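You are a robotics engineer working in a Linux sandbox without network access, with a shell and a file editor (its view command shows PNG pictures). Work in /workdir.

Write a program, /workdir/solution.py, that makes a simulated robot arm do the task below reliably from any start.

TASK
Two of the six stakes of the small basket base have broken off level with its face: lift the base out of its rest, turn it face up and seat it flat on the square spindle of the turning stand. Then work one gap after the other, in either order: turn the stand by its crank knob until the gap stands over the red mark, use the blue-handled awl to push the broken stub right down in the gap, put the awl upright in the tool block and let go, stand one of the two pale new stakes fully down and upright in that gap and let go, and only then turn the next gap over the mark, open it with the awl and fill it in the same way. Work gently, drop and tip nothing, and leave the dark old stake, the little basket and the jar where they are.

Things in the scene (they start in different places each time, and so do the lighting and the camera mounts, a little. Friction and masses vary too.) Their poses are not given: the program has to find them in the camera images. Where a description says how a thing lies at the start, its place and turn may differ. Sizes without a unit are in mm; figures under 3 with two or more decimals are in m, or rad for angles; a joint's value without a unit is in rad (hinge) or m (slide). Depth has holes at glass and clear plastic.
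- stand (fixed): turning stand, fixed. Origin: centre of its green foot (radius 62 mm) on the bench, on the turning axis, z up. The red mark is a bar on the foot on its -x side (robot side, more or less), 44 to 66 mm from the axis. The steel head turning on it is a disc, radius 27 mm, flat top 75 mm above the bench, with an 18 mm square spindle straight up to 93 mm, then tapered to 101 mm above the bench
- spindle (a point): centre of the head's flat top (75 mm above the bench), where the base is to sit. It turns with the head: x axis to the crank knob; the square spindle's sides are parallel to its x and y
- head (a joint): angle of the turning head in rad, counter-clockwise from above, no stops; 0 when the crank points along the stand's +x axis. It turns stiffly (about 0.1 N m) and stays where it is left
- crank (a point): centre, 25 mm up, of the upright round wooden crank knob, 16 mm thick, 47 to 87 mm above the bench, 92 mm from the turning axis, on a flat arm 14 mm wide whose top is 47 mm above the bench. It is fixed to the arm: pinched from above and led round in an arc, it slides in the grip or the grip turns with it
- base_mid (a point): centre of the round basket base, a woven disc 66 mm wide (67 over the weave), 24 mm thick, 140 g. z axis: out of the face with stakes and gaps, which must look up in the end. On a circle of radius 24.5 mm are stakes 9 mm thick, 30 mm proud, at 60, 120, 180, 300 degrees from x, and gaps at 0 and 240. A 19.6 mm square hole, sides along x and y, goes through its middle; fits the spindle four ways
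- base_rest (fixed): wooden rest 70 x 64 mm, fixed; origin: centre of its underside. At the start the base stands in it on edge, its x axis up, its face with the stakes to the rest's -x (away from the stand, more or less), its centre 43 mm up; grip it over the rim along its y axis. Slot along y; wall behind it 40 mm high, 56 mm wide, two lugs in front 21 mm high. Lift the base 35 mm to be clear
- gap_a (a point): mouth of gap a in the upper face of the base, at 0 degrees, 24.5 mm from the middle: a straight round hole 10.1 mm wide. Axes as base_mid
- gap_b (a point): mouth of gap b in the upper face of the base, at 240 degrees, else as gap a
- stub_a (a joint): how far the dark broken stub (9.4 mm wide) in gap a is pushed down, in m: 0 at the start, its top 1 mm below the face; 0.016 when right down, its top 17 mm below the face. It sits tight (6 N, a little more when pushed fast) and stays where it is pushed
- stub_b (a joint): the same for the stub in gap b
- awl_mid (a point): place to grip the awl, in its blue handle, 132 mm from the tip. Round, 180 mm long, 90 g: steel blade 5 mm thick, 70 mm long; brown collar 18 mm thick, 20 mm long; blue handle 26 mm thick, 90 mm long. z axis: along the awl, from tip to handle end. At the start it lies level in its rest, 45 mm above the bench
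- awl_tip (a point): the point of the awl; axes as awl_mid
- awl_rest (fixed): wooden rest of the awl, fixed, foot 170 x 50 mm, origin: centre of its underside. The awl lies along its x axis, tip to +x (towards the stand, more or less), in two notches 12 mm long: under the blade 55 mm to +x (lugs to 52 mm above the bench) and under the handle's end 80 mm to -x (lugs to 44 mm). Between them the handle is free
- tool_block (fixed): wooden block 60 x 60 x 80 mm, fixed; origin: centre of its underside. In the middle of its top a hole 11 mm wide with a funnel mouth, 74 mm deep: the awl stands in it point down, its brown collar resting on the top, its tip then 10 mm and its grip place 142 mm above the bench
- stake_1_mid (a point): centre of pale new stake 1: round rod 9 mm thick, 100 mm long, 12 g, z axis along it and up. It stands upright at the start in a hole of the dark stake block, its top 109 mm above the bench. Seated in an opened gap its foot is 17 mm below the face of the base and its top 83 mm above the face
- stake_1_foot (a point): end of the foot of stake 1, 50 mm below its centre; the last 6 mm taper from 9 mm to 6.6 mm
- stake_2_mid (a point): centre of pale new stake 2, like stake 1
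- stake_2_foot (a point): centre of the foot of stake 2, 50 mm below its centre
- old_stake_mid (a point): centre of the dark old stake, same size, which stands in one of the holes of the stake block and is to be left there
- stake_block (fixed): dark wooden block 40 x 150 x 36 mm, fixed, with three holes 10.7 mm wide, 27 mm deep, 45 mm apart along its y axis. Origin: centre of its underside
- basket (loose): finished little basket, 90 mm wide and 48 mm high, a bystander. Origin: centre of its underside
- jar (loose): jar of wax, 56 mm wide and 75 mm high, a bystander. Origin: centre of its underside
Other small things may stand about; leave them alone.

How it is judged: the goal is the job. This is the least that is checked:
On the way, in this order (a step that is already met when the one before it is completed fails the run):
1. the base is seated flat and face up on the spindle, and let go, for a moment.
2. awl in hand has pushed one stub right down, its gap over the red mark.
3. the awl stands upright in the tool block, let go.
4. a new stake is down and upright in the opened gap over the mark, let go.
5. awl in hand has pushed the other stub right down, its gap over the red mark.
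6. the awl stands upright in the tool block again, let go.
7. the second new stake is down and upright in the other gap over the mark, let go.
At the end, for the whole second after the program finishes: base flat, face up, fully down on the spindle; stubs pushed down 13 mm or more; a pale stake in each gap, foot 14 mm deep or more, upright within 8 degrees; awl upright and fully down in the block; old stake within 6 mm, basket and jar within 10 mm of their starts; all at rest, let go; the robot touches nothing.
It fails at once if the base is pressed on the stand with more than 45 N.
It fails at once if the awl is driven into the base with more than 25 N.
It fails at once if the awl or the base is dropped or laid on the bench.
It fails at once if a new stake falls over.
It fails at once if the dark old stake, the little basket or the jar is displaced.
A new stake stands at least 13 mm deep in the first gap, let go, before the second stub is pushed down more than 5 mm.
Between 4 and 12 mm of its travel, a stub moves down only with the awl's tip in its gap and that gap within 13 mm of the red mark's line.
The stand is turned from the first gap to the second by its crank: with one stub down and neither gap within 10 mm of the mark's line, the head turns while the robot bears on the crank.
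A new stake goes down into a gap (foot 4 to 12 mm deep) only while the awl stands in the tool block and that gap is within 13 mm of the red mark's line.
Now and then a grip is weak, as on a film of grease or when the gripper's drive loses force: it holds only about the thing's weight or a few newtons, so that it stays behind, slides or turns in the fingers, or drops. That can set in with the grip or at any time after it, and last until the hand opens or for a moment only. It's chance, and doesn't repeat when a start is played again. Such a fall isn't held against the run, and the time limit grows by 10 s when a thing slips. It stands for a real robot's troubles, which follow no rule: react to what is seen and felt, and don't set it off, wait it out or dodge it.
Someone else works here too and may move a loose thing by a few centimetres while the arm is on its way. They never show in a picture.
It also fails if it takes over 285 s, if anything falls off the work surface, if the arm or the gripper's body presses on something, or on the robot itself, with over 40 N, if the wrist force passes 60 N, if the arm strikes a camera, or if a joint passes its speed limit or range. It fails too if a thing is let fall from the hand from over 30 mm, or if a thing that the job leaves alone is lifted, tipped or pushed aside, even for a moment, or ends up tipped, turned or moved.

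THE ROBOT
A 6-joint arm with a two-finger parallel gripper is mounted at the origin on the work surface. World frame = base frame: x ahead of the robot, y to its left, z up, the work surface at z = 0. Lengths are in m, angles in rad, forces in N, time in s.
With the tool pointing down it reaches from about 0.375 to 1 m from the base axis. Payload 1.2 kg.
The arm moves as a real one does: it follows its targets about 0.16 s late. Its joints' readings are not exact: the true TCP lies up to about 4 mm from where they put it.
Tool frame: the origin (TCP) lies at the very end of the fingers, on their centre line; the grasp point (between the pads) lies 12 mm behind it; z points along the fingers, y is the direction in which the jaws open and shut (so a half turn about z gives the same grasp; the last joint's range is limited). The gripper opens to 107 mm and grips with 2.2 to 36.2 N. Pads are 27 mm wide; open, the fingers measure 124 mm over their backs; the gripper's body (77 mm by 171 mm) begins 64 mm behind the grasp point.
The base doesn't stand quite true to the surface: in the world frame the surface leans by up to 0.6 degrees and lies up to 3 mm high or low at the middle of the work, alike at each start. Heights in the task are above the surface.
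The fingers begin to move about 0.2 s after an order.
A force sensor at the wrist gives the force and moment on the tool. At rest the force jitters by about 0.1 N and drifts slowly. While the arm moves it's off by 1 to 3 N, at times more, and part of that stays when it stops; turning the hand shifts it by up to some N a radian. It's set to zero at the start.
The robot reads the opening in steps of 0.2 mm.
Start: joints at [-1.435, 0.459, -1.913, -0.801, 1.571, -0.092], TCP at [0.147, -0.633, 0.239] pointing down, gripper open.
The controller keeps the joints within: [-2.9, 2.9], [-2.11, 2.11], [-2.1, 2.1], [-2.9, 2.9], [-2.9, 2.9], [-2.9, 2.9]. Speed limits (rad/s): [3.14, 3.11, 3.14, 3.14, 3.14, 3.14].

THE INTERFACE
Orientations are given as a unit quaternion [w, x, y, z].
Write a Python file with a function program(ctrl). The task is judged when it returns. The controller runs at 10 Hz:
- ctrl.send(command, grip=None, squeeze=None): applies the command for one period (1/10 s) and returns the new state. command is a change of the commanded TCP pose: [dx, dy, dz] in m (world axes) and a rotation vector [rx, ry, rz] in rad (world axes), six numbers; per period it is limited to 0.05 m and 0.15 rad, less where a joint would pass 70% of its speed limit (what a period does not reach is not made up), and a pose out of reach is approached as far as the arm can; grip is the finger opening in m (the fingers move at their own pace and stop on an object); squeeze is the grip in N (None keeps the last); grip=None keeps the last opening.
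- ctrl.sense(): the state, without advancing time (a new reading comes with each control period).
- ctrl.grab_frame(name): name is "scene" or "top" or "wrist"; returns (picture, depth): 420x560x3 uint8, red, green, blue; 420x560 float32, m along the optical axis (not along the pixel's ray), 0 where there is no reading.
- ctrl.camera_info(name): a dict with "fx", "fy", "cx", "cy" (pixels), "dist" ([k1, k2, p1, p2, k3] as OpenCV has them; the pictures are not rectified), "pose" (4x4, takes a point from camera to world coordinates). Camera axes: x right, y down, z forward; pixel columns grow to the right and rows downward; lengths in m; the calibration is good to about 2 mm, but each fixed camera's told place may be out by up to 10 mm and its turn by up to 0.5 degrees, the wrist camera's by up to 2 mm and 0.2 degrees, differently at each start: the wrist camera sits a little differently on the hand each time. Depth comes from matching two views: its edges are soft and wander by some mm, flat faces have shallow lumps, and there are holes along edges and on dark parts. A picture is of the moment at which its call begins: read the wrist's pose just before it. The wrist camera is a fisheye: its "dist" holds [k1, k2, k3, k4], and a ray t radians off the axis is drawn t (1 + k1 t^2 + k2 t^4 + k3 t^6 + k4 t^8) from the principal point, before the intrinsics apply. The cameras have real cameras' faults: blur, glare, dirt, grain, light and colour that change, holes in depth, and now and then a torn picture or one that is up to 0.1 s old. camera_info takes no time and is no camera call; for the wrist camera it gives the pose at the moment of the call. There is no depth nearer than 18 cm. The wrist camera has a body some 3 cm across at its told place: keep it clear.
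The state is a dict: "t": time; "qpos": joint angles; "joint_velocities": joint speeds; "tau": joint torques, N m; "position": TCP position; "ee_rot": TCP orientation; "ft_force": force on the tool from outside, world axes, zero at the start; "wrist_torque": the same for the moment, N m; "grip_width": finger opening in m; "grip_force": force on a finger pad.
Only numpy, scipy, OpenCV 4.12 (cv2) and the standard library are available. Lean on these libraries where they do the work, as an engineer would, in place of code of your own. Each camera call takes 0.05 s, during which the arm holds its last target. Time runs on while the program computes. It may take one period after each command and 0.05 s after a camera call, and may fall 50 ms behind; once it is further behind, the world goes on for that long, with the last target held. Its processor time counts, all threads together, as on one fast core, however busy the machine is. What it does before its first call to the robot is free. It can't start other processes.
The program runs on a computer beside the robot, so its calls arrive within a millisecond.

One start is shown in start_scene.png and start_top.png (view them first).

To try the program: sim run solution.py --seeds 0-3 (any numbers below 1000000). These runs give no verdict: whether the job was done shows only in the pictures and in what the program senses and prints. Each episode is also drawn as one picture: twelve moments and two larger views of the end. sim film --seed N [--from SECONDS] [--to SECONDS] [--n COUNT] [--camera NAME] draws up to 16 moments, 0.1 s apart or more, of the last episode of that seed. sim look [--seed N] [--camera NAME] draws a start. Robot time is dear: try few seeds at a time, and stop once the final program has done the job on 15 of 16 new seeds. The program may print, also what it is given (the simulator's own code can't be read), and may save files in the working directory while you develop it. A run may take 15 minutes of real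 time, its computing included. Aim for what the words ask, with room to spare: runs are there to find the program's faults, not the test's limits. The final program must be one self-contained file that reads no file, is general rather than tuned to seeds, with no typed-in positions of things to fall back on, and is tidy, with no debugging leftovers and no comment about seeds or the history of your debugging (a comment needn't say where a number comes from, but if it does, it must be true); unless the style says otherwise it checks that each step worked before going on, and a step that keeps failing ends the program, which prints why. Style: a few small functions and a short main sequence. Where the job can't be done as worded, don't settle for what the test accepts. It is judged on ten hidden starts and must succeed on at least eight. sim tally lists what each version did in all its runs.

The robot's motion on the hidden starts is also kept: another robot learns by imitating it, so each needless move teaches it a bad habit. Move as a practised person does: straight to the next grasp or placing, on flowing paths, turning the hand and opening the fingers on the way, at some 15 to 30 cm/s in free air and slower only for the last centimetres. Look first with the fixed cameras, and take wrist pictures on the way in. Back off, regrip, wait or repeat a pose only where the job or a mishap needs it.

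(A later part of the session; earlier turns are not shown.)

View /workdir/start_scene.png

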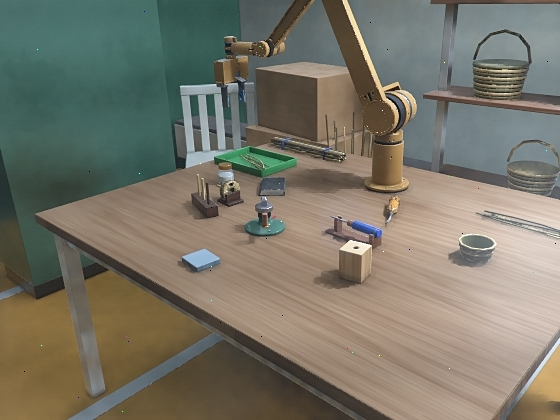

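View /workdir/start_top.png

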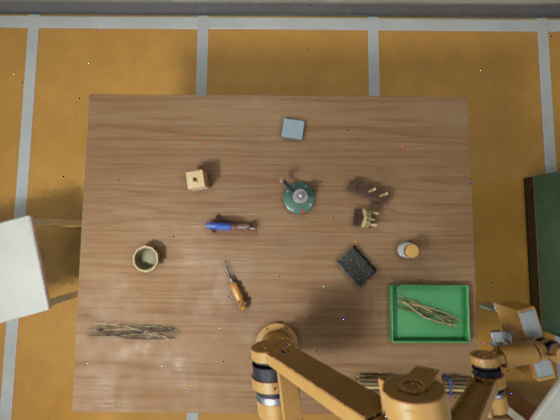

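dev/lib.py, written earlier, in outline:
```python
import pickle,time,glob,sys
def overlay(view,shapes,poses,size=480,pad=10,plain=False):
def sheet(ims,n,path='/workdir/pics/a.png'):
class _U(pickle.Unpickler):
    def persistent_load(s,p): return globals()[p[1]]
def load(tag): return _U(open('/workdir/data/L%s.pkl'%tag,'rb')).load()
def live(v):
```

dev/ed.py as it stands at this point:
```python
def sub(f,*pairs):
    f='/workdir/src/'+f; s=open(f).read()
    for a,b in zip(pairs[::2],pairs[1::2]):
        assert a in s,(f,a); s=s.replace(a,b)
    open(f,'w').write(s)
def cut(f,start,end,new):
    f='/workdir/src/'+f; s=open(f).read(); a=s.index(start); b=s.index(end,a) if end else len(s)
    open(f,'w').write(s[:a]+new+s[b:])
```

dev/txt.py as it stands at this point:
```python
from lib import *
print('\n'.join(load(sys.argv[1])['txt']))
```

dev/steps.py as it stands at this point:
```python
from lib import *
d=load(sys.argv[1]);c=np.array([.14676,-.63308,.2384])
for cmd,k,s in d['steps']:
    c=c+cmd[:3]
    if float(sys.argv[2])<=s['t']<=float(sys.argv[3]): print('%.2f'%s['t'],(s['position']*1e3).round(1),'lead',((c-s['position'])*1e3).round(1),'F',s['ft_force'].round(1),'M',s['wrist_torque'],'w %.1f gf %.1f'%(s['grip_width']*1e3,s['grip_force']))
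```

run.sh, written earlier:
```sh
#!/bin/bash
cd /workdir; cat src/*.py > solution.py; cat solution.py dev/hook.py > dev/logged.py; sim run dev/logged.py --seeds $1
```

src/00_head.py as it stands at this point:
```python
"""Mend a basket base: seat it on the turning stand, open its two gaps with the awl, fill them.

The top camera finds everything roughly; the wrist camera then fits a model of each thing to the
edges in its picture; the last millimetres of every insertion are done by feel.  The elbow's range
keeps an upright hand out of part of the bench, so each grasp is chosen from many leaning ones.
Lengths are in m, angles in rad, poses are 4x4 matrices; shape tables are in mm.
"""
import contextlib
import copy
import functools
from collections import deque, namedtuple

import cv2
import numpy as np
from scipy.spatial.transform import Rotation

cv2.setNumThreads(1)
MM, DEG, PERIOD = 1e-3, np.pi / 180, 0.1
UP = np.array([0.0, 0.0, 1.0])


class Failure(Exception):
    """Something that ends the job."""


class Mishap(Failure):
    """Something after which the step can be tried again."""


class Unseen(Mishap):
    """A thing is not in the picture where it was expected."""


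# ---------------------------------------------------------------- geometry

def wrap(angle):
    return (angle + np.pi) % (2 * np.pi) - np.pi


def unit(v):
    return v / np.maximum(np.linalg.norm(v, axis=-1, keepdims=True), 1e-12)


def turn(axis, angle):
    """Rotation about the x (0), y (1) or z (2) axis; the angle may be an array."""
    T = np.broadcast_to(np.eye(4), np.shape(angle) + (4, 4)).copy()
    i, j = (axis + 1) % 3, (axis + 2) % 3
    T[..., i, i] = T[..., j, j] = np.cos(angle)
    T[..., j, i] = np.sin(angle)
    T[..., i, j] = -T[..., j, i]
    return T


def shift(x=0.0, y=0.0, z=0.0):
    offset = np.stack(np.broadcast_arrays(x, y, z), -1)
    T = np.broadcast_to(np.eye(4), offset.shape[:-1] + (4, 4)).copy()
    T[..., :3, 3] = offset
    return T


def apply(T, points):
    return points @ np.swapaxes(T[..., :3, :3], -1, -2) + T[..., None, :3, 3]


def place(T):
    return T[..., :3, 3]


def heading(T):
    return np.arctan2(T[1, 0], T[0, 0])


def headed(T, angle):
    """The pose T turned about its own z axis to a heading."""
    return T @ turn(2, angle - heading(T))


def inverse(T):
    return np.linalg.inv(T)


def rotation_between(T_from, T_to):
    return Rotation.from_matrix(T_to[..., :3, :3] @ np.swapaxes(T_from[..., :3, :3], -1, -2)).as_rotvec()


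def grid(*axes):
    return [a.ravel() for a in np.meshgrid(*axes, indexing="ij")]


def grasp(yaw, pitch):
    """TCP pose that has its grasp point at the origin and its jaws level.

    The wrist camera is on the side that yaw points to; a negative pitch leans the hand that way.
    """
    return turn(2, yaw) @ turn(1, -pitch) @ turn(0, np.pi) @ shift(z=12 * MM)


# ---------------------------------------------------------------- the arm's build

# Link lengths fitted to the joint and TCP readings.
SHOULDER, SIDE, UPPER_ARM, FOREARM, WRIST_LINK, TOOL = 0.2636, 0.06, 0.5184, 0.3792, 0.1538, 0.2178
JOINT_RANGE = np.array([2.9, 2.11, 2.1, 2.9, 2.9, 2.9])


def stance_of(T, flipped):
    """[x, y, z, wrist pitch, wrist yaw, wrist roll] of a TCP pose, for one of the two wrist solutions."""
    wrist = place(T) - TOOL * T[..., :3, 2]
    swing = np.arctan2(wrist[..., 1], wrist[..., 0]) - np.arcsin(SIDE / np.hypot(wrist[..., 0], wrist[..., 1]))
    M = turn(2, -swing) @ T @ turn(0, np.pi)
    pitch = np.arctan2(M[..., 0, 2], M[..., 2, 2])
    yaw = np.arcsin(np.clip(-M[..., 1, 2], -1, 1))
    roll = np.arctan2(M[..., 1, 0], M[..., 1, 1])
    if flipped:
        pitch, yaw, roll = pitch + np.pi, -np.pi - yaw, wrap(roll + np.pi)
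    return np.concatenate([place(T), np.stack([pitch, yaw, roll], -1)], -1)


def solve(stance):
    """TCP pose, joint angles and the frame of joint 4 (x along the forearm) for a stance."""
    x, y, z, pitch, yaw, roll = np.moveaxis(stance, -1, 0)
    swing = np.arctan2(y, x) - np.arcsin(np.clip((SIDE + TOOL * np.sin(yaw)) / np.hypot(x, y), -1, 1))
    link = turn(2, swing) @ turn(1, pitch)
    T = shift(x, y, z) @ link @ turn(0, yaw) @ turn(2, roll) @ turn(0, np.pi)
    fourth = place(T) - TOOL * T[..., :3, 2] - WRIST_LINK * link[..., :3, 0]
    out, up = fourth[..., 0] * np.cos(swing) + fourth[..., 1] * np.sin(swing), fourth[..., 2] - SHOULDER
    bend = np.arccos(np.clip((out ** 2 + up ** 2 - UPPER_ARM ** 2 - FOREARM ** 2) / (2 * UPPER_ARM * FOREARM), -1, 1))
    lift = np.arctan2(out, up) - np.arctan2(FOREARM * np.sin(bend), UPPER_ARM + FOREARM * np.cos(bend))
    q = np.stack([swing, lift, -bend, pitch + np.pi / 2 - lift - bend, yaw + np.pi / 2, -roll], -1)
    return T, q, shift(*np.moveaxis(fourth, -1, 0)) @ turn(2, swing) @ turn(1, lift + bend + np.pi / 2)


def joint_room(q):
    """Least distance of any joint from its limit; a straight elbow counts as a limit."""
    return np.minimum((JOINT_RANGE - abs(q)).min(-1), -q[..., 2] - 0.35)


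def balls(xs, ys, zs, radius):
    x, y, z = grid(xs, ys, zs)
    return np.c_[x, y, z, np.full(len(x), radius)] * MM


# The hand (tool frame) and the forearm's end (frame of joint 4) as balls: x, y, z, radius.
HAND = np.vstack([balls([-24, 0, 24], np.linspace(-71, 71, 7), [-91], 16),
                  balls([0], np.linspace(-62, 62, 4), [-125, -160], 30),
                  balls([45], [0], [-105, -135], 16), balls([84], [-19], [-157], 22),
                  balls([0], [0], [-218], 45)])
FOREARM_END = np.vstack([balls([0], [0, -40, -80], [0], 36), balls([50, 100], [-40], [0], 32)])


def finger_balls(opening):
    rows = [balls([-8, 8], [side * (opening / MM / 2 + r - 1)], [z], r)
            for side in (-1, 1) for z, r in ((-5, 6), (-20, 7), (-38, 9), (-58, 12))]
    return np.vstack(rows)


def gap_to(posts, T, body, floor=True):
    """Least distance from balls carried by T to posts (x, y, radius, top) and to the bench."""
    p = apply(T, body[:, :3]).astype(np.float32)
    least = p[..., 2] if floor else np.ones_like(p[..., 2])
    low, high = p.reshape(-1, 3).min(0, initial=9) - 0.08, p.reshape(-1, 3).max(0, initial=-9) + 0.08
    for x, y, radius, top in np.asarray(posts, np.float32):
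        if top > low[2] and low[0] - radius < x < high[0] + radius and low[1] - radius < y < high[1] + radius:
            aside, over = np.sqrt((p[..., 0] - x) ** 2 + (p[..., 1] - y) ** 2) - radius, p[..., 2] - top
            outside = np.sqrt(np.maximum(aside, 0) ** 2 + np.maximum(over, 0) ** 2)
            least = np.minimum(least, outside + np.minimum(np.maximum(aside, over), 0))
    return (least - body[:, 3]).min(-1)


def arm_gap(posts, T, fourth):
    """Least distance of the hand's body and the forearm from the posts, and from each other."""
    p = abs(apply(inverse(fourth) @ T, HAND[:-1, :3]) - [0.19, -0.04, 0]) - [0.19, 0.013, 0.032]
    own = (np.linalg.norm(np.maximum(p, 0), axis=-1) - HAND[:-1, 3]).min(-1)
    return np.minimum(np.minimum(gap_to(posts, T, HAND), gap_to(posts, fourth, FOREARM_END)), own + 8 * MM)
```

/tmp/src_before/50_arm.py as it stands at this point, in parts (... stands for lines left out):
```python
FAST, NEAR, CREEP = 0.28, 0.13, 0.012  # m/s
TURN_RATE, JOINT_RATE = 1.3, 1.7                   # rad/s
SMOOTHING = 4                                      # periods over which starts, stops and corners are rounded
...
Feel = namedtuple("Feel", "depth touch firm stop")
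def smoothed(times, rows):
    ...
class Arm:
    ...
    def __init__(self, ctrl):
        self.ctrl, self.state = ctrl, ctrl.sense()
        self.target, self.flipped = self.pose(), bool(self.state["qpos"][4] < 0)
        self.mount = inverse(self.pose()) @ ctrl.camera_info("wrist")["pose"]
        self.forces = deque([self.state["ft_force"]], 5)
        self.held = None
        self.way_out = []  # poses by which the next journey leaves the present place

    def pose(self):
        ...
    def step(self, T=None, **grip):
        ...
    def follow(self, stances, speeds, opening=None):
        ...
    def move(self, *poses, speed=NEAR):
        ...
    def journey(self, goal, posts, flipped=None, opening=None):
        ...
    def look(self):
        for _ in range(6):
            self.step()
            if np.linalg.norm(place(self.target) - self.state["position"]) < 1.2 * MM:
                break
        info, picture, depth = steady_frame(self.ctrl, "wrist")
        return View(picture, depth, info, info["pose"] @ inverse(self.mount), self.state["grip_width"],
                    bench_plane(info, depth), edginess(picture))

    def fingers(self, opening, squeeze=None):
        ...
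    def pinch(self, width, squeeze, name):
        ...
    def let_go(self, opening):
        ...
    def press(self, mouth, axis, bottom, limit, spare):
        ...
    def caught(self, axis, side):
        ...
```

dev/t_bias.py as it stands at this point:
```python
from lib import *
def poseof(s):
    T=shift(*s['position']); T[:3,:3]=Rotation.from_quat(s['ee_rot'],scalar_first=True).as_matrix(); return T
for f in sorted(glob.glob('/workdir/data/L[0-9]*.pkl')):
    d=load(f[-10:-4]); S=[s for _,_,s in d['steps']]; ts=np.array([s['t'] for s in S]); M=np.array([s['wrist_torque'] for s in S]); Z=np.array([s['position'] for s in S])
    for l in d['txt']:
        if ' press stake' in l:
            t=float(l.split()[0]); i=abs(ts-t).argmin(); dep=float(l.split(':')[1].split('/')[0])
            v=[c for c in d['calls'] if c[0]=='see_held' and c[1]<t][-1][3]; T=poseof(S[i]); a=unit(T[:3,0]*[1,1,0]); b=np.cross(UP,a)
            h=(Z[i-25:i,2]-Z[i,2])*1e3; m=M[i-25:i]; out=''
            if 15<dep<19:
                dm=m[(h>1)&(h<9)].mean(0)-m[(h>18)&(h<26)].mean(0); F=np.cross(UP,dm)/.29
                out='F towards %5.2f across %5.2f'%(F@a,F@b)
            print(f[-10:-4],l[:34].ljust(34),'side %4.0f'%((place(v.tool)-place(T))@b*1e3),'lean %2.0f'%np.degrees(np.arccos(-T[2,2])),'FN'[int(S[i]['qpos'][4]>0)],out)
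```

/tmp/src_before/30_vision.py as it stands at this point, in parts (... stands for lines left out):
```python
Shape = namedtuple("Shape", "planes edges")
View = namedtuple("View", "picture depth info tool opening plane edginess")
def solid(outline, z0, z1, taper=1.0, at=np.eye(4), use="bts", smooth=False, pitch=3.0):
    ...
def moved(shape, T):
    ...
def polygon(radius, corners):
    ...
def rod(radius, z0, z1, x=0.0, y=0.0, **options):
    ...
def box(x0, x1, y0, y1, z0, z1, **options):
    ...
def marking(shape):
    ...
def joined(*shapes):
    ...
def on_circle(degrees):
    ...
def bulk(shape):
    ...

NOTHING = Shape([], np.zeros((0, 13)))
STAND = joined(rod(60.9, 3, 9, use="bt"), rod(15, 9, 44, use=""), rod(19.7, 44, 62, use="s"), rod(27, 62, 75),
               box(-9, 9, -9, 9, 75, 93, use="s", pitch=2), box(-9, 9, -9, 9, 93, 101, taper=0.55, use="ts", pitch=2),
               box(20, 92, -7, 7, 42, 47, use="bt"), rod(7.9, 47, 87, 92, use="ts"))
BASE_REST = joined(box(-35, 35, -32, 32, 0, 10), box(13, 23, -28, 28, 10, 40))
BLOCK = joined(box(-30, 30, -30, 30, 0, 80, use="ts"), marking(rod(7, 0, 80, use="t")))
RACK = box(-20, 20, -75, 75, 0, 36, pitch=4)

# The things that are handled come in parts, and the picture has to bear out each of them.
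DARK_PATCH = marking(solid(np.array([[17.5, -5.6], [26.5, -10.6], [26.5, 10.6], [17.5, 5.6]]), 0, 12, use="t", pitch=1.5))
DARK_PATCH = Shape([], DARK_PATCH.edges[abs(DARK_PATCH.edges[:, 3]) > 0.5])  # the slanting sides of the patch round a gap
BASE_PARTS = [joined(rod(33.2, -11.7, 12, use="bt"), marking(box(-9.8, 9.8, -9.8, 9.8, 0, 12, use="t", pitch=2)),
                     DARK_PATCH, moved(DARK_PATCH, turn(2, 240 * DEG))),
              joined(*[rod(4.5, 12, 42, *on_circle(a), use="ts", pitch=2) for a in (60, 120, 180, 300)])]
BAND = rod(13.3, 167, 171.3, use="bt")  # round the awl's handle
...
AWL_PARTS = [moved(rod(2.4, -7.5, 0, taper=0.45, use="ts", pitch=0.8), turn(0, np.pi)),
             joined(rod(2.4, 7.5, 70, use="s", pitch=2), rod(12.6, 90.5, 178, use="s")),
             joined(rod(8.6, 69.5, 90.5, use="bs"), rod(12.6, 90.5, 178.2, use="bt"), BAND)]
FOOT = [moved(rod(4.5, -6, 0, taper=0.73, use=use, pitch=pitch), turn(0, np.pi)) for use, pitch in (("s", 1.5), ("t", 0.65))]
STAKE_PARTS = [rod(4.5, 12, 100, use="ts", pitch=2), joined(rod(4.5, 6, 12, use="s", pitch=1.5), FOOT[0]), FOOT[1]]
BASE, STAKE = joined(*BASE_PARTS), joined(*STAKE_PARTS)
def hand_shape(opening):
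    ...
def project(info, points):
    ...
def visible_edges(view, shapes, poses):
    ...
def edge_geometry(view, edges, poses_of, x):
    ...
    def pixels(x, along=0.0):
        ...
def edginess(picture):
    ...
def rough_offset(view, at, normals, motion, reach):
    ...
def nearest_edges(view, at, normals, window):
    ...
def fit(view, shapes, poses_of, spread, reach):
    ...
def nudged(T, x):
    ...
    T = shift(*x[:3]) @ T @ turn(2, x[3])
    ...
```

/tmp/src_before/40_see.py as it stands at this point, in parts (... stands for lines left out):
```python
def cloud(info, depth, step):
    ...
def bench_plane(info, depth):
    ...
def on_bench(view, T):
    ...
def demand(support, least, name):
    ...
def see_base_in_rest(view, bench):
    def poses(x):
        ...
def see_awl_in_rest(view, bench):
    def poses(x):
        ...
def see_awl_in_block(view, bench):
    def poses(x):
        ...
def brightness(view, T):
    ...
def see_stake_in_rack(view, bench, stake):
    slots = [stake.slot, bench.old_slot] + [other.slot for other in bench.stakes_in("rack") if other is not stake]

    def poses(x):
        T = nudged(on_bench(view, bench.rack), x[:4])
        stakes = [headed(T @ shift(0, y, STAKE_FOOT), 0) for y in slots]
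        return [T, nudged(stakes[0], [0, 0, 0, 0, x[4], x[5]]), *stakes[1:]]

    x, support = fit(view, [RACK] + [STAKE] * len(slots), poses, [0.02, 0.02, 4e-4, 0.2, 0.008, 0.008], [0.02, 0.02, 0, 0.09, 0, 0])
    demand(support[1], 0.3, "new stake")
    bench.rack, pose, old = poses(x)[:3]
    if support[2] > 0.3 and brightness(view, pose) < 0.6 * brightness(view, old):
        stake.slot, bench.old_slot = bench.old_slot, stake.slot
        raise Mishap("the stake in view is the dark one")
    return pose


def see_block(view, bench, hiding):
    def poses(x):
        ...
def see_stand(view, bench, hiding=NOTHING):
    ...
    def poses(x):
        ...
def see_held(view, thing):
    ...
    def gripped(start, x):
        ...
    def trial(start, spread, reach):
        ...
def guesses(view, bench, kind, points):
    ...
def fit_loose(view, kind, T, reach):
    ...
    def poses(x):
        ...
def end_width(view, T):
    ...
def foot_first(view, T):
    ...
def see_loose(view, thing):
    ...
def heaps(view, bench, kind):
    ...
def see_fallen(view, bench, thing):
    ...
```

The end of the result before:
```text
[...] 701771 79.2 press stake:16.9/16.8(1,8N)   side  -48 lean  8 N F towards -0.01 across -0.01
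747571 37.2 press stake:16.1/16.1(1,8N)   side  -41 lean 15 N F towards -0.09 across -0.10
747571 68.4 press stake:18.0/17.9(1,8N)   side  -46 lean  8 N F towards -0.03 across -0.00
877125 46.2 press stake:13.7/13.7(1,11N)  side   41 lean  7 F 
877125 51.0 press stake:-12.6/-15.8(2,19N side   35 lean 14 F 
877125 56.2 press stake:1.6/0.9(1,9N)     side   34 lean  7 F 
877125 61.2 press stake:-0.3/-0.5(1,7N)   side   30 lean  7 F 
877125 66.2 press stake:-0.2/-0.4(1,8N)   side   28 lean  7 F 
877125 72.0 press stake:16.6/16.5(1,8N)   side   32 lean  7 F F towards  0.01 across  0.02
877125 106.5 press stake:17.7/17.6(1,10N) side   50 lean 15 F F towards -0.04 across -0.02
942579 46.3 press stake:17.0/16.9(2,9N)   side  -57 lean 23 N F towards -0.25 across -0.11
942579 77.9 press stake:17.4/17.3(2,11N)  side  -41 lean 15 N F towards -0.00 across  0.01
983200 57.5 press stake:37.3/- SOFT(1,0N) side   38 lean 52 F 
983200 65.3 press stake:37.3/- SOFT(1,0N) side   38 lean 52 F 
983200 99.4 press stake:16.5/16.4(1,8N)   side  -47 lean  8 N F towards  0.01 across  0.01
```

```bash
cd /workdir/dev; export OMP_NUM_THREADS=1; cat > t_joint.py <<'E'
from lib import *
from scipy.optimize import least_squares
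def fk(q):
    sw,lift,bend=q[0],q[1],-q[2]; pitch=q[3]-np.pi/2+lift+bend; yaw=q[4]-np.pi/2; roll=-q[5]
    out=UPPER_ARM*np.sin(lift)+FOREARM*np.sin(lift+bend); up=SHOULDER+UPPER_ARM*np.cos(lift)+FOREARM*np.cos(lift+bend)
    return turn(2,sw)@shift(out,SIDE,up)@turn(1,pitch)@shift(WRIST_LINK)@turn(0,yaw)@turn(2,roll)@turn(0,np.pi)@shift(z=TOOL)
runs=[]
for f in sorted(glob.glob('/workdir/data/L[0-9]*.pkl')):
    d=load(f[-10:-4]); S=[s for _,_,s in d['steps']]; ts=np.array([s['t'] for s in S]); obs=[]
    for v,sh,p,x,s,t in d['fits']:
        k=0 if len(sh[0].edges)==len(STAND.edges) and len(sh)==3 else 1 if len(sh[0].edges)==len(BLOCK.edges) else None
        if k is None or s[0]<.5: continue
        P=place(p[0]@shift(z=.085)); c=place(inverse(v.tool)@shift(*P))
        if np.linalg.norm(P-place(v.info['pose']))>.33: continue
        q=solve(stance_of(v.tool,S[abs(ts-t).argmin()]['qpos'][4]<0))[1]; assert abs(fk(q)-v.tool).max()<1e-3
        n=inverse(v.tool)[:3,:3]@p[0][:3,2]; obs.append((k,q,c,n))
    runs.append(obs)
def res(x,runs,free,per=False):
    out=[]; dq=np.zeros(6); dq[free]=x[:len(free)]
    for r,obs in enumerate(runs):
        m=x[len(free)+6*r:][:6]; E=shift(*m[:3])@shift(.084,0,-.157)@turn(0,m[3])@turn(1,m[4])@turn(2,m[5])@shift(-.084,0,.157)
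        out+=list(m/[.0012,.0012,.0012,.002,.002,.002]*.4e-3)
        for k in (0,1):
            P=np.array([apply(fk(q+dq)@E,c[None])[0] for kk,q,c,n in obs if kk==k])
            if len(P): out+=list((P-P.mean(0)).ravel())
    return np.r_[out,dq*.4e-3/.02]*1e3
for free in ([],[5],[4,5],[3,4,5],[1,2,3,4,5]):
    r=least_squares(res,np.zeros(len(free)+6*len(runs)),args=(runs,free),loss='soft_l1',f_scale=.7,x_scale=.001); print(free,np.degrees(r.x[:len(free)]),'cost',round(r.cost,1),'rms',np.sqrt((r.fun**2).mean()).round(2))
for half in (runs[::2],runs[1::2],runs[:6],runs[-6:]):
    r=least_squares(res,np.zeros(5+6*len(half)),args=(half,[1,2,3,4,5]),loss='soft_l1',f_scale=.7,x_scale=.001); print(np.degrees(r.x[:5]))
E
timeout 3000 python t_joint.py
```

```text
[] [] cost 42.2 rms 0.41
[5] [-0.58] cost 30.6 rms 0.34
[4, 5] [-0.11 -0.57] cost 28.3 rms 0.33
[3, 4, 5] [-0.04 -0.12 -0.57] cost 28.2 rms 0.33
[1, 2, 3, 4, 5] [-0.16  0.21  0.15 -0.13 -0.56] cost 25.2 rms 0.31
[ 0.08  0.24  0.16 -0.11 -0.56]
[-0.39  0.18  0.14 -0.14 -0.57]
[-0.15  0.21  0.16 -0.12 -0.49]
[-0.33  0.18  0.07 -0.15 -0.59]
```

```bash
cd /workdir/dev; export OMP_NUM_THREADS=1; grep -n "ROLL_ERROR" ../src/*.py; python - <<'E'
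from ed import *
sub('00_head.py','''JOINT_RANGE = np''','''ROLL_ERROR = turn(2, -0.57 * DEG)  # from the told TCP pose to the true one; fitted to wrist views of the fixed things
JOINT_RANGE = np''')
sub('50_arm.py','''inverse(self.pose()) @ ctrl.camera_info("wrist")["pose"]''','''ROLL_ERROR @ inverse(self.pose()) @ ctrl.camera_info("wrist")["pose"]''',
'''scalar_first=True).as_matrix()
        return T
''','''scalar_first=True).as_matrix()
        return T @ ROLL_ERROR
''','''        return View(picture, depth, info, info["pose"] @ inverse(self.mount), self.state["grip_width"],
                    bench_plane(info, depth), edginess(picture))''','''        tool = info["pose"] @ inverse(self.mount) @ ROLL_ERROR
        info = {**info, "pose": tool @ self.mount}
        return View(picture, depth, info, tool, self.state["grip_width"], bench_plane(info, depth), edginess(picture))''')
E
cd ..; ls dev/inject.json 2>/dev/null; dev/run.sh 32,24,17 2>&1 | grep -v drawn; python dev/t_bias.py | grep -E "278906|701771|258853"
```

```text
seed 32: ran (86.75 s, 1.45 s of it while the program computed)
  peaks (forces smoothed over 0.04 s; joint_speed as a share of its limit): {'wrist_N': 14.95, 'joint_speed': 0.49}
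  printed:
    76.4 fill_gap: the new stake slipped out of the fingers
    85.2 Both gaps are filled.
    base:25.2/25.1(2,14N) awl:17.1/-0.2(1,14N) awl:67.5/67.5(2,10N) stake:0.9/0.5(1,8N) [held x2] stake:16.4/16.2(3,9N) awl:19.0/1.9(2,16N) awl:69.9/69.9(2,9N) stake:16.5/16.4(2,9N) moved:3(h48),1(h84),46(h40)
    LOG 278906 weak 10 75.9:0.7N/8.2 76.0:0.4N/8.2 76.1:0.4N/8.2 76.2:0.4N/8.2 76.3:0.4N/8.0 76.4:0.0N/2.1 76.5:0.0N/0.5 76.6:0.0N/0.5
seed 24: ran (83.41 s, 1.11 s of it while the program computed)
  peaks (forces smoothed over 0.04 s; joint_speed as a share of its limit): {'wrist_N': 22.56, 'joint_speed': 0.51}
  printed:
    81.9 Both gaps are filled.
    base:26.5/26.4(9,22N) awl:17.2/-0.2(1,17N) awl:68.8/68.8(2,10N) stake:16.8/16.7(1,8N) awl:18.2/0.8(3,17N) awl:69.3/69.3(2,12N) stake:16.6/16.5(1,9N) moved:1(h47),0(h84),12(h90)
    LOG 701771 weak 2 74.4:6.7N/7.8 74.5:1.0N/8.0
seed 17: ran (87.34 s, 1.64 s of it while the program computed)
  peaks (forces smoothed over 0.04 s; joint_speed as a share of its limit): {'wrist_N': 15.32, 'joint_speed': 0.41}
  printed:
    85.8 Both gaps are filled.
    base:26.2/26.1(7,15N) awl:18.1/0.9(2,15N) awl:69.3/69.3(3,11N) [held x19] stake:9.3/8.6(1,14N) stake:16.0/15.9(1,12N) awl:17.7/0.6(1,15N) awl:69.1/69.0(1,10N) stake:17.1/16.9(1,13N) moved:1(h84),0(h48),43(h41)
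    LOG 258853 weak 0
3 run
258853 45.0 press stake:9.3/8.6(1,14N)    side   67 lean  1 F 
258853 51.2 press stake:16.0/15.9(1,12N)  side  -34 lean  2 F F towards -0.09 across  0.03
258853 84.5 press stake:17.1/16.9(1,13N)  side   62 lean  1 F F towards  0.14 across  0.02
278906 42.6 press stake:0.9/0.5(1,8N)     side  -47 lean 15 N 
278906 48.9 press stake:16.4/16.2(3,9N)   side  -44 lean 16 N F towards -0.38 across -0.48
278906 83.9 press stake:16.5/16.4(2,9N)   side  -47 lean  8 N F towards -0.02 across -0.01
701771 45.5 press stake:16.8/16.7(1,8N)   side  -53 lean 15 N F towards -0.06 across -0.03
701771 79.0 press stake:16.6/16.5(1,9N)   side  -47 lean  8 N F towards -0.00 across  0.00
```

```bash
cd /workdir; export OMP_NUM_THREADS=1; python dev/txt.py 258853 | sed -n 17,30p; python dev/txt.py 278906 | sed -n 17,28p; python dev/steps.py 258853 38 48.5 | awk '(NR>2 && NR<22) || NR>45' | cut -c1-125; cd dev; python - <<'E'
from lib import *
ims=[]
d=load('258853')
for i,(v,sh,p,x,s,t) in enumerate(d['fits']):
    if 36<t<50 and sh[0].edges.shape!=STAND.edges.shape: ims+=[overlay(v,sh,p,480),overlay(v,sh,p,480,plain=True)]
sheet(ims,4)
E
```

View /workdir/pics/a.png

```text
33.5 press awl:69.3/69.3(3,11N)
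37.2   see_stake_in_rack [ 2.47  0.36 -0.01  4.71  3.71  1.72] [0.33 0.6  0.   0.4 ]
40.9   see_held [-0.06  1.4  -0.4   0.35 -0.27 -0.  ] [0.63 0.47 0.27]
40.9   see_held [   0.17    1.03   11.39 -117.51    0.59   -0.23] [0.72 0.83 0.82]
40.9   see_stand [ 1.23 -0.3  -0.04 -0.68 -0.01 -0.15 -0.44] [0.58 0.76 0.  ]
42.2   see_held [-0.03  0.08  0.03  0.32  1.22  0.01] [0.68 0.87 0.82]
42.2   see_held [-0.3  -0.05  2.19  4.11  1.32 -0.01] [0.67 0.87 0.82]
42.2   see_stand [-0.01 -0.13 -0.03 -5.23 -0.04 -0.11  3.8 ] [0.57 0.76 0.  ]
45.0 press stake:9.3/8.6(1,14N)
48.2   see_held [-0.01 -1.13 -0.01  3.69  1.3  -0.03] [0.6  0.56 0.03]
48.2   see_held [ 0.21 -1.39  0.02 33.81  1.4  -0.11] [0.64 0.51 0.67]
48.2   see_stand [-0.46 -0.62 -0.09 -0.69 -0.08 -0.02  0.3 ] [0.61 0.73 0.  ]
51.2 press stake:16.0/15.9(1,12N)
55.5   see_stand [-0.34  1.04 -0.07  1.57 -0.12 -0.03  2.54] [0.61 0.82 0.  ]
33.6 press awl:67.5/67.5(2,10N)
37.1   see_stake_in_rack [-4.18  0.39  0.1   9.61  1.64 -0.06] [0.63 0.61 0.86 0.69]
40.5   see_held [-0.05  0.73 -0.03  1.52 -0.28  0.07] [0.8  0.76 0.9 ]
40.5   see_held [-0.21  0.7   0.18  2.2  -0.26  0.28] [0.8  0.76 0.9 ]
40.5   see_stand [ 1.25  1.51  0.06  4.94  0.17 -0.2  -5.66] [0.69 0.8  0.  ]
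42.6 press stake:0.9/0.5(1,8N)
45.8   see_held [-0.06  0.01 -0.08  5.97  0.09 -0.02] [0.81 0.79 0.91]
45.8   see_held [-0.36 -0.02 -0.1   2.95 -0.07  0.07] [0.82 0.73 0.83]
45.8   see_stand [ 0.14 -0.11  0.09  1.23  0.18 -0.17 -0.08] [0.67 0.78 0.  ]
48.9 press stake:16.4/16.2(3,9N)
51.2   see_stand [ -1.83  -1.48  -0.13 -10.28   0.04  -0.05   2.8 ] [0.57 0.59 0.  ]
57.8   see_awl_in_block [-0.6   1.2   0.09 -1.53 -1.54  0.35  0.09 -5.43] [0.81 0.   0.91 0.68]
38.27 [ 524.3 -341.9   80.6] lead [ 0.   0.4 -6.5] F [ 1.2 -0.2  0.6] M [ 0.02  0.03 -0.01] w 24.0 gf 0.0
38.37 [ 524.3 -341.8   76.4] lead [ 0.1  0.3 -2.3] F [0.5 0.3 0.4] M [ 0.02  0.03 -0.03] w 24.0 gf 0.0
38.47 [ 524.3 -341.8   75. ] lead [ 0.1  0.3 -0.8] F [ 0.4  0.  -0.1] M [ 0.02  0.02 -0.01] w 24.0 gf 0.0
38.57 [ 524.4 -341.9   74.8] lead [-0.   0.4 -0.6] F [ 0.4 -0.1  0.3] M [ 0.01  0.03 -0.01] w 11.0 gf 0.0
38.67 [ 524.4 -341.9   74.8] lead [-0.1  0.4 -0.6] F [ 0.4 -0.1  0.4] M [-0.02  0.02 -0.02] w 7.8 gf 12.0
38.77 [ 524.4 -341.8   74.8] lead [-0.1  0.3 -0.6] F [ 0.5 -0.2  0.9] M [-0.05  0.03 -0.01] w 7.8 gf 12.0
38.87 [ 524.4 -341.8   74.7] lead [-0.1  0.3  2.7] F [ 0.3 -0.4  1.5] M [-0.05  0.03 -0.01] w 7.8 gf 12.0
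38.97 [ 524.2 -341.6   75.4] lead [ 0.2 -0.   8.5] F [ 0.3 -0.8 -0.5] M [-0.17 -0.05 -0.02] w 7.8 gf 12.0
39.07 [ 524.  -341.4   79.9] lead [ 0.5 -0.3 13.8] F [ 0.3 -0.5  0.4] M [-0.26 -0.11 -0.01] w 7.8 gf 12.0
39.17 [ 524.2 -341.6   88.8] lead [ 0.5 -0.4 17.8] F [ 1.6  0.  -0.8] M [-0.15 -0.04 -0.02] w 7.8 gf 12.0
39.27 [ 524.4 -341.6  100.5] lead [-0.7  4.6 17.8] F [ 2.  -0.8 -1. ] M [-0.2  -0.02 -0.01] w 7.8 gf 12.0
39.37 [ 524.1 -338.7  112.5] lead [-2.8 13.4 15.8] F [ 1.1 -0.8 -0.1] M [-0.05  0.02 -0.  ] w 7.8 gf 12.0
39.47 [ 522.  -329.8  123.2] lead [-4.5 22.8 13.5] F [ 1.2 -0.4  0.7] M [-0.05  0.04 -0.02] w 7.8 gf 12.0
39.57 [ 519.  -314.6  132.4] lead [-6.4 32.7 11.2] F [ 0.8 -1.1 -1.5] M [-0.06  0.02 -0.01] w 7.8 gf 12.0
39.67 [ 515.1 -293.3  140.4] lead [-6.7 38.1  9.9] F [ 0.2 -0.6 -0.4] M [-0.02  0.02 -0.01] w 7.8 gf 12.0
39.77 [ 511.1 -268.1  148.1] lead [-5.3 39.7  9.5] F [1.6 0.8 0.5] M [-0.01  0.05 -0.02] w 7.8 gf 12.0
39.87 [ 508.1 -241.7  155.6] lead [-2.3 39.9  9.6] F [-0.5 -0.2 -0.3] M [ 0.01  0.04 -0.02] w 7.8 gf 12.0
39.97 [ 507.1 -215.1  163.3] lead [ 2.1 39.6  9.8] F [-0.3  0.9  0. ] M [ 0.01  0.05 -0.02] w 7.8 gf 12.0
40.07 [ 508.9 -188.8  171.2] lead [ 7.1 38.8  9.9] F [-0.9 -1.3 -1. ] M [ 0.03  0.06 -0.01] w 7.8 gf 12.0
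43.19 [536.6 -24.9 216. ] lead [-5.9  9.9 -3.5] F [ 0.5 -0.2  0.3] M [ 0.02  0.06 -0.03] w 7.8 gf 12.0
43.29 [532.8 -18.2 214. ] lead [-4.3  7.  -7. ] F [ 1.1 -0.  -0.4] M [ 0.02  0.05 -0.02] w 7.8 gf 12.0
43.39 [530.  -13.5 209.9] lead [-2.6  4.  -8.3] F [0.7 0.9 0.9] M [ 0.02  0.05 -0.01] w 7.8 gf 12.0
43.49 [528.5 -10.9 205.1] lead [-1.   1.4 -8.5] F [ 0.4  0.4 -0.1] M [ 0.02  0.05 -0.02] w 7.8 gf 12.0
43.59 [527.8 -10.  199.8] lead [-0.4  0.6 -5.7] F [ 0.2 -0.2 -0.3] M [ 0.02  0.04 -0.02] w 7.8 gf 12.0
43.69 [527.6  -9.9 195.5] lead [-0.2  0.5 -8.9] F [ 0.3 -0.5  0.6] M [ 0.01  0.04 -0.02] w 7.8 gf 12.0
43.79 [527.5  -9.8 190.1] lead [-0.2  0.5 -8.1] F [-0.1  0.7  0.4] M [-0.    0.03 -0.03] w 7.8 gf 12.0
43.89 [527.4  -9.7 184.6] lead [-0.1  0.4 -5.3] F [0.5 0.1 0.7] M [ 0.01  0.03 -0.02] w 7.8 gf 12.0
43.99 [527.3  -9.6 180.8] lead [ 0.   0.3 -3.2] F [ 0.6 -0.3  0. ] M [ 0.    0.04 -0.01] w 7.8 gf 12.0
44.09 [527.3  -9.5 178.7] lead [-0.   0.2 -2.3] F [ 0.5 -0.1  0.4] M [ 0.    0.04 -0.02] w 7.8 gf 12.0
44.19 [527.3  -9.5 177.3] lead [-0.1  0.2 -2.1] F [ 0.6 -0.2  0.2] M [ 0.01  0.04 -0.03] w 7.8 gf 12.0
44.29 [527.3  -9.5 176.1] lead [-0.1  0.2 -2.1] F [ 0.5 -0.2  0.4] M [ 0.01  0.04 -0.02] w 7.8 gf 12.0
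44.39 [527.3  -9.4 174.8] lead [-0.1  0.2 -2. ] F [ 0.4 -0.2  0.3] M [ 0.    0.05 -0.02] w 7.8 gf 12.0
44.49 [527.3  -9.4 173.6] lead [-0.1  0.2 -2. ] F [0.5 0.1 0.5] M [ 0.    0.04 -0.02] w 7.8 gf 12.0
44.59 [527.3  -9.4 172.3] lead [-0.   0.1 -2. ] F [0.2 0.2 0.1] M [ 0.    0.04 -0.02] w 7.8 gf 12.0
44.69 [527.3  -9.4 171. ] lead [-0.1  0.1 -2.6] F [0.3 0.3 0.2] M [ 0.01  0.03 -0.02] w 7.8 gf 12.0
44.79 [527.3  -9.4 169.4] lead [-0.1  0.2 -3.5] F [0.8 0.2 0.4] M [ 0.01  0.04 -0.02] w 7.8 gf 12.0
44.89 [527.1  -9.3 167.5] lead [ 0.1  0.2 -4.7] F [0.6 0.1 8.5] M [-0.    0.02 -0.02] w 7.8 gf 12.0
44.99 [526.8  -9.2 166.8] lead [ 0.4  0.  -3.2] F [ 0.3  0.3 15. ] M [ 0.06  0.18 -0.01] w 7.8 gf 12.0
45.09 [526.7  -9.2 166.5] lead [ 0.4 -0.1 -0.5] F [ 0.3  0.4 14.2] M [ 0.07  0.27 -0.02] w 7.8 gf 12.0
45.19 [526.5  -9.2 166.6] lead [ 0.4 -0.1  1.8] F [ 0.3  0.2 11.2] M [ 0.02  0.17 -0.02] w 7.8 gf 12.0
45.29 [526.7  -9.2 167.4] lead [ 0.2 -0.1  3.5] F [ 0.9 -0.3  4.7] M [-0.1  -0.11 -0.01] w 7.8 gf 12.0
45.39 [526.6  -9.2 168.6] lead [ 0.2 -0.1  4.7] F [ 0.5 -0.5 -0.3] M [ 0.    0.03 -0.02] w 7.8 gf 12.0
45.49 [526.5  -9.2 170.8] lead [ 0.3 -0.1  2.5] F [ 0.9  0.1 -0.2] M [ 0.    0.04 -0.02] w 7.8 gf 12.0
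45.59 [526.7  -9.2 172.4] lead [-0.6 -0.   0.9] F [ 0.4  0.4 -0.2] M [ 0.    0.05 -0.01] w 7.8 gf 12.0
45.69 [526.6  -9.2 173.1] lead [-1.4  0.1  0.2] F [ 0.5 -0.2  0.1] M [-0.    0.02 -0.03] w 7.8 gf 12.0
45.79 [525.7  -9.1 173.4] lead [-1.2  0.1 -0.1] F [ 0.5 -0.1  0.2] M [-0.01  0.04 -0.02] w 7.8 gf 12.0
45.89 [524.9  -9.  173.4] lead [-1.2  0.  -0.1] F [ 0.3 -0.1 -0.1] M [ 0.01  0.03 -0.01] w 7.8 gf 12.0
45.99 [524.1  -8.9 173.5] lead [-1.2  0.  -0.1] F [ 0.7 -0.4  0.2] M [-0.    0.04 -0.01] w 7.8 gf 12.0
46.09 [523.2  -8.8 173.5] lead [-1.2  0.  -0.1] F [ 0.7 -0.2  0.2] M [ 0.    0.04 -0.03] w 7.8 gf 12.0
46.19 [522.5  -8.8 173.5] lead [-0.5  0.  -0.1] F [0.6 0.2 0.1] M [ 0.01  0.05 -0.02] w 7.8 gf 12.0
46.29 [522.2  -8.8 173.5] lead [-0.1  0.1 -0.2] F [0.8 0.  0.1] M [-0.01  0.05 -0.02] w 7.8 gf 12.0
46.39 [522.1  -8.9 173.5] lead [ 0.3  0.1 -0.2] F [ 0.8 -0.   0.3] M [ 0.    0.04 -0.02] w 7.8 gf 12.0
46.49 [522.1  -8.9 173.5] lead [ 1.1 -0.  -0.2] F [0.5 0.  0.3] M [-0.    0.05 -0.03] w 7.8 gf 12.0
46.59 [522.9  -9.  173.9] lead [ 1.5 -0.  -0.5] F [0.7 0.4 0.4] M [-0.01  0.04 -0.02] w 7.8 gf 12.0
46.69 [524.   -9.1 174. ] lead [ 1.7 -0.  -0.7] F [ 0.3 -0.1 -0.1] M [-0.    0.02 -0.01] w 7.8 gf 12.0
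46.79 [525.1  -9.3 173.7] lead [ 1.3  0.  -0.4] F [ 0.3  0.2 -0.1] M [ 0.    0.03 -0.02] w 7.8 gf 12.0
46.89 [526.   -9.4 173.5] lead [ 0.8  0.1 -0.2] F [ 0.3  0.4 -0. ] M [ 0.    0.02 -0.01] w 7.8 gf 12.0
46.99 [526.5  -9.5 173.5] lead [0.4 0.2 2.7] F [ 0.4 -0.2 -0.5] M [ 0.    0.02 -0.01] w 7.8 gf 12.0
47.09 [526.6  -9.5 174.7] lead [0.4 0.1 7.4] F [ 0.5  0.1 -0.6] M [ 0.01  0.03 -0.01] w 7.8 gf 12.0
47.19 [526.7  -9.5 179. ] lead [ 0.5  0.1 11.9] F [-0.2  0.2 -0.1] M [-0.01  0.02 -0.02] w 7.8 gf 12.0
47.29 [526.9  -9.6 186.9] lead [ 0.4  0.  15.8] F [ 0.1  0.5 -0.6] M [ 0.    0.03 -0.02] w 7.8 gf 12.0
47.39 [527.1  -9.6 197.6] lead [-1.6  2.  18.6] F [ 0.3 -0.9 -0. ] M [-0.01  0.02 -0.01] w 7.8 gf 12.0
47.49 [526.   -8.7 209.8] lead [-5.3  6.1 14.8] F [ 0.9 -0.4  0.2] M [-0.05  0.01 -0.02] w 7.8 gf 12.0
47.59 [523.1  -5.2 219.9] lead [-8.8  9.2  4.2] F [ 0.3 -0.2 -0.1] M [-0.02  0.03 -0.03] w 7.8 gf 12.0
47.69 [517.6   0.4 224.2] lead [-9.8 10.2 -3.4] F [ 0.6 -0.2 -0.1] M [-0.    0.03 -0.02] w 7.8 gf 12.0
47.79 [511.6   6.7 222.9] lead [ -8.2   8.4 -10.3] F [ 0.3 -0.7  1.4] M [ 0.01  0.05 -0.02] w 7.8 gf 12.0
47.89 [506.6  12.  217.8] lead [ -4.8   4.8 -11. ] F [0.4 0.2 0. ] M [ 0.02  0.06 -0.01] w 7.8 gf 12.0
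47.99 [503.6  15.1 212.4] lead [-1.8  1.7 -5.6] F [0.4 0.5 0.1] M [ 0.02  0.06 -0.02] w 7.8 gf 12.0
48.09 [502.5  16.1 209.1] lead [-0.6  0.6 -2.3] F [0.6 0.4 0.4] M [ 0.    0.05 -0.01] w 7.8 gf 12.0
48.19 [502.2  16.3 207.8] lead [-0.3  0.5 -1. ] F [0.7 0.1 0.4] M [ 0.    0.05 -0.01] w 7.8 gf 12.0
```

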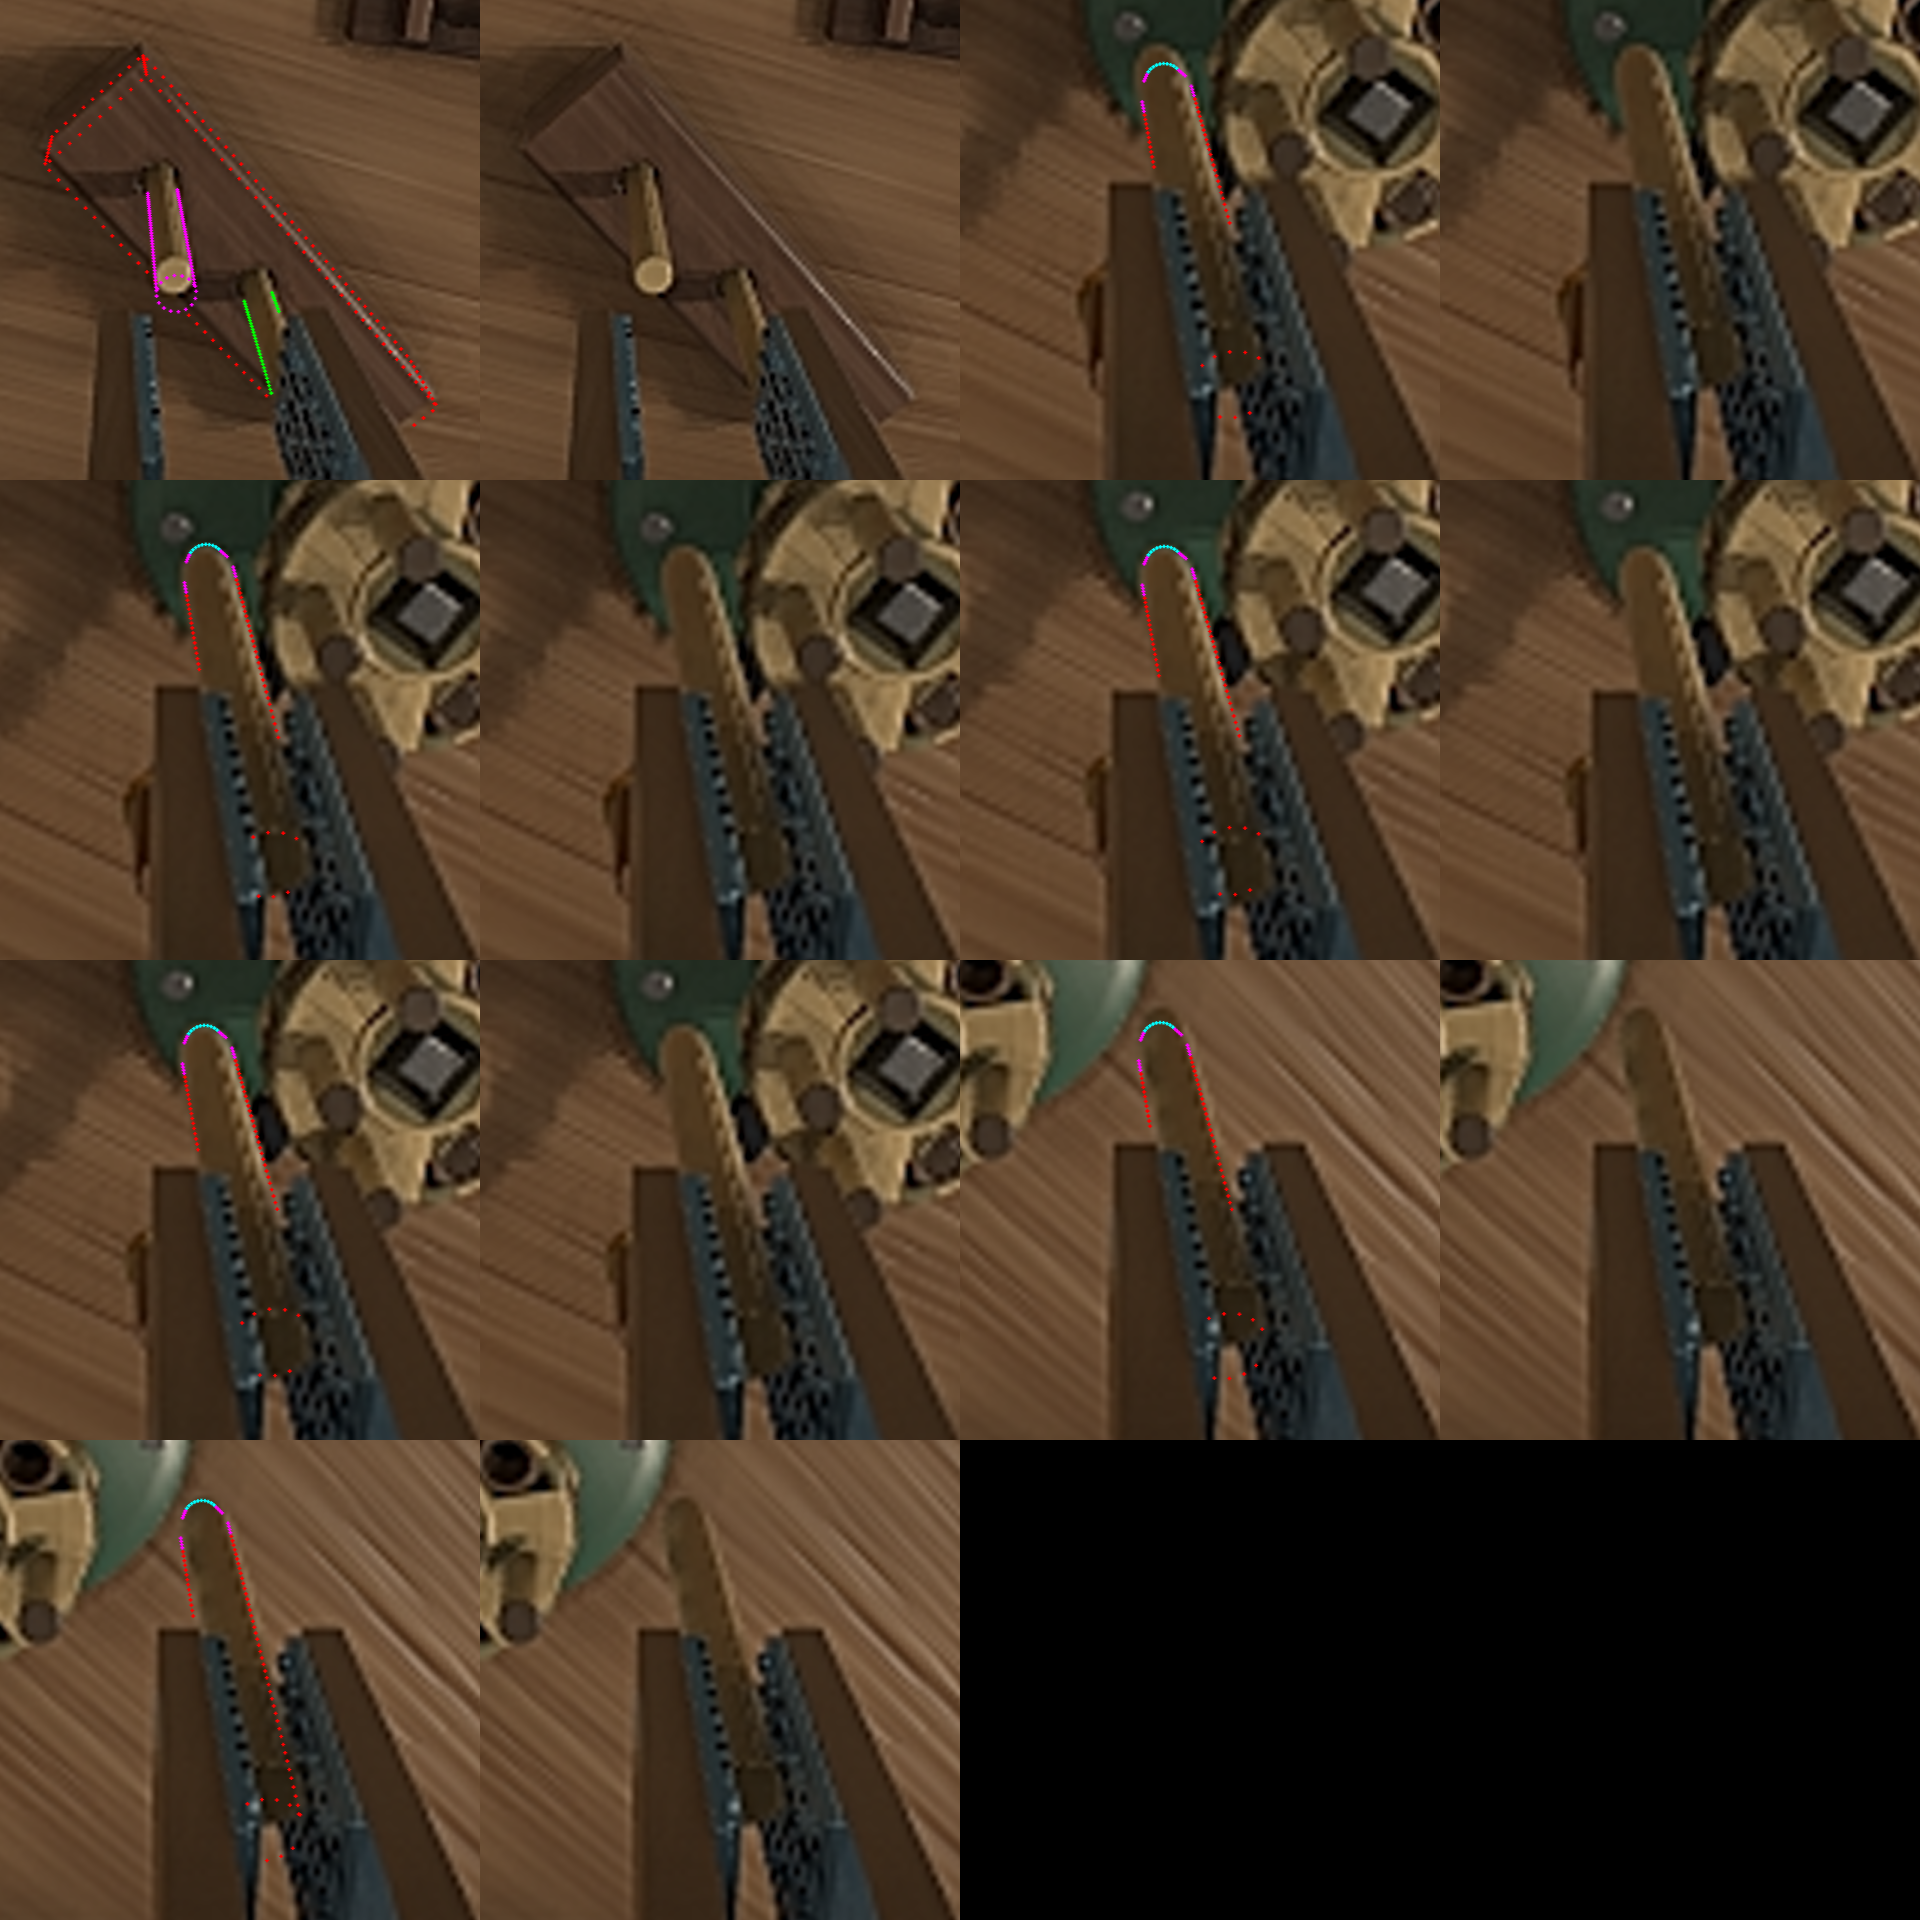

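```bash
cd /workdir/dev; export OMP_NUM_THREADS=1; cat > t_rack.py <<'E'
from lib import *
import lib
rng=np.random.default_rng(0); bad=0; n=0; lines=[]
for f in sorted(glob.glob('/workdir/data/L[0-9]*.pkl')):
    d=load(f[-10:-4])
    for name,t,a,v in d['calls']:
        if name!='see_stake_in_rack': continue
        v=live(v); P=[]
        for k in range(9):
            b,st=rekind(copy.deepcopy(a))
            if k: b.rack=nudged(b.rack,[*rng.uniform(-.005,.005,2),0,rng.uniform(-.03,.03)])
            try: P.append(place(see_stake_in_rack(v,b,st)@shift(z=.084))*1e3)
            except Mishap: P.append(np.full(3,1e3))
        P=np.array(P); e=np.linalg.norm(P-np.median(P,0),axis=1); bad+=(e>1.2).sum(); n+=9
        lines.append((f[-10:-4],round(t),np.median(P,0)))
        if e.max()>1.2: print(f[-10:-4],round(t),np.median(P,0),e)
print(bad,n); pickle.dump(lines,open(sys.argv[1],'wb'))
E
python t_rack.py /tmp/r0; python - <<'E'
from ed import *
sub('30_vision.py','RACK = box(-20, 20, -75, 75, 0, 36, pitch=4)','''RACK = box(-20, 20, -75, 75, 0, 36, pitch=5)
RACKED = joined(rod(4.5, 27, 100, use="s", pitch=3), rod(4.5, 27, 100, use="t", pitch=0.45))  # its top shows best''')
sub('40_see.py','[RACK] + [STAKE] * len(slots), poses, [0.02, 0.02, 4e-4, 0.2, 0.008, 0.008],','[RACK] + [RACKED] * len(slots), poses, [0.02, 0.02, 4e-4, 0.2, 0.008, 0.008],')
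E
python t_rack.py /tmp/r1; python - <<'E'
import pickle,numpy as np
a,b=(pickle.load(open(f,'rb')) for f in('/tmp/r0','/tmp/r1')); print(np.round([np.linalg.norm(x[2]-y[2]) for x,y in zip(a,b)],1))
E
```

```text
117446 86 [ 591.38 -191.56   87.17] [0.   1.97 0.03 0.05 0.03 0.02 0.25 0.05 0.03]
258853 37 [ 520.44 -343.63   86.22] [4.5  0.07 0.04 0.   0.08 0.05 0.02 0.02 0.01]
2 351
0 351
[0.1 0.4 0.1 0.2 0.2 0.4 0.1 0.2 0.1 0.2 0.  0.  0.1 0.1 0.  0.1 0.  0.4
 0.3 0.1 0.3 0.2 0.1 0.1 0.1 0.  0.1 0.1 0.1 0.  0.1 0.2 0.4 0.2 0.1 0.3
 0.  0.2 0. ]
```

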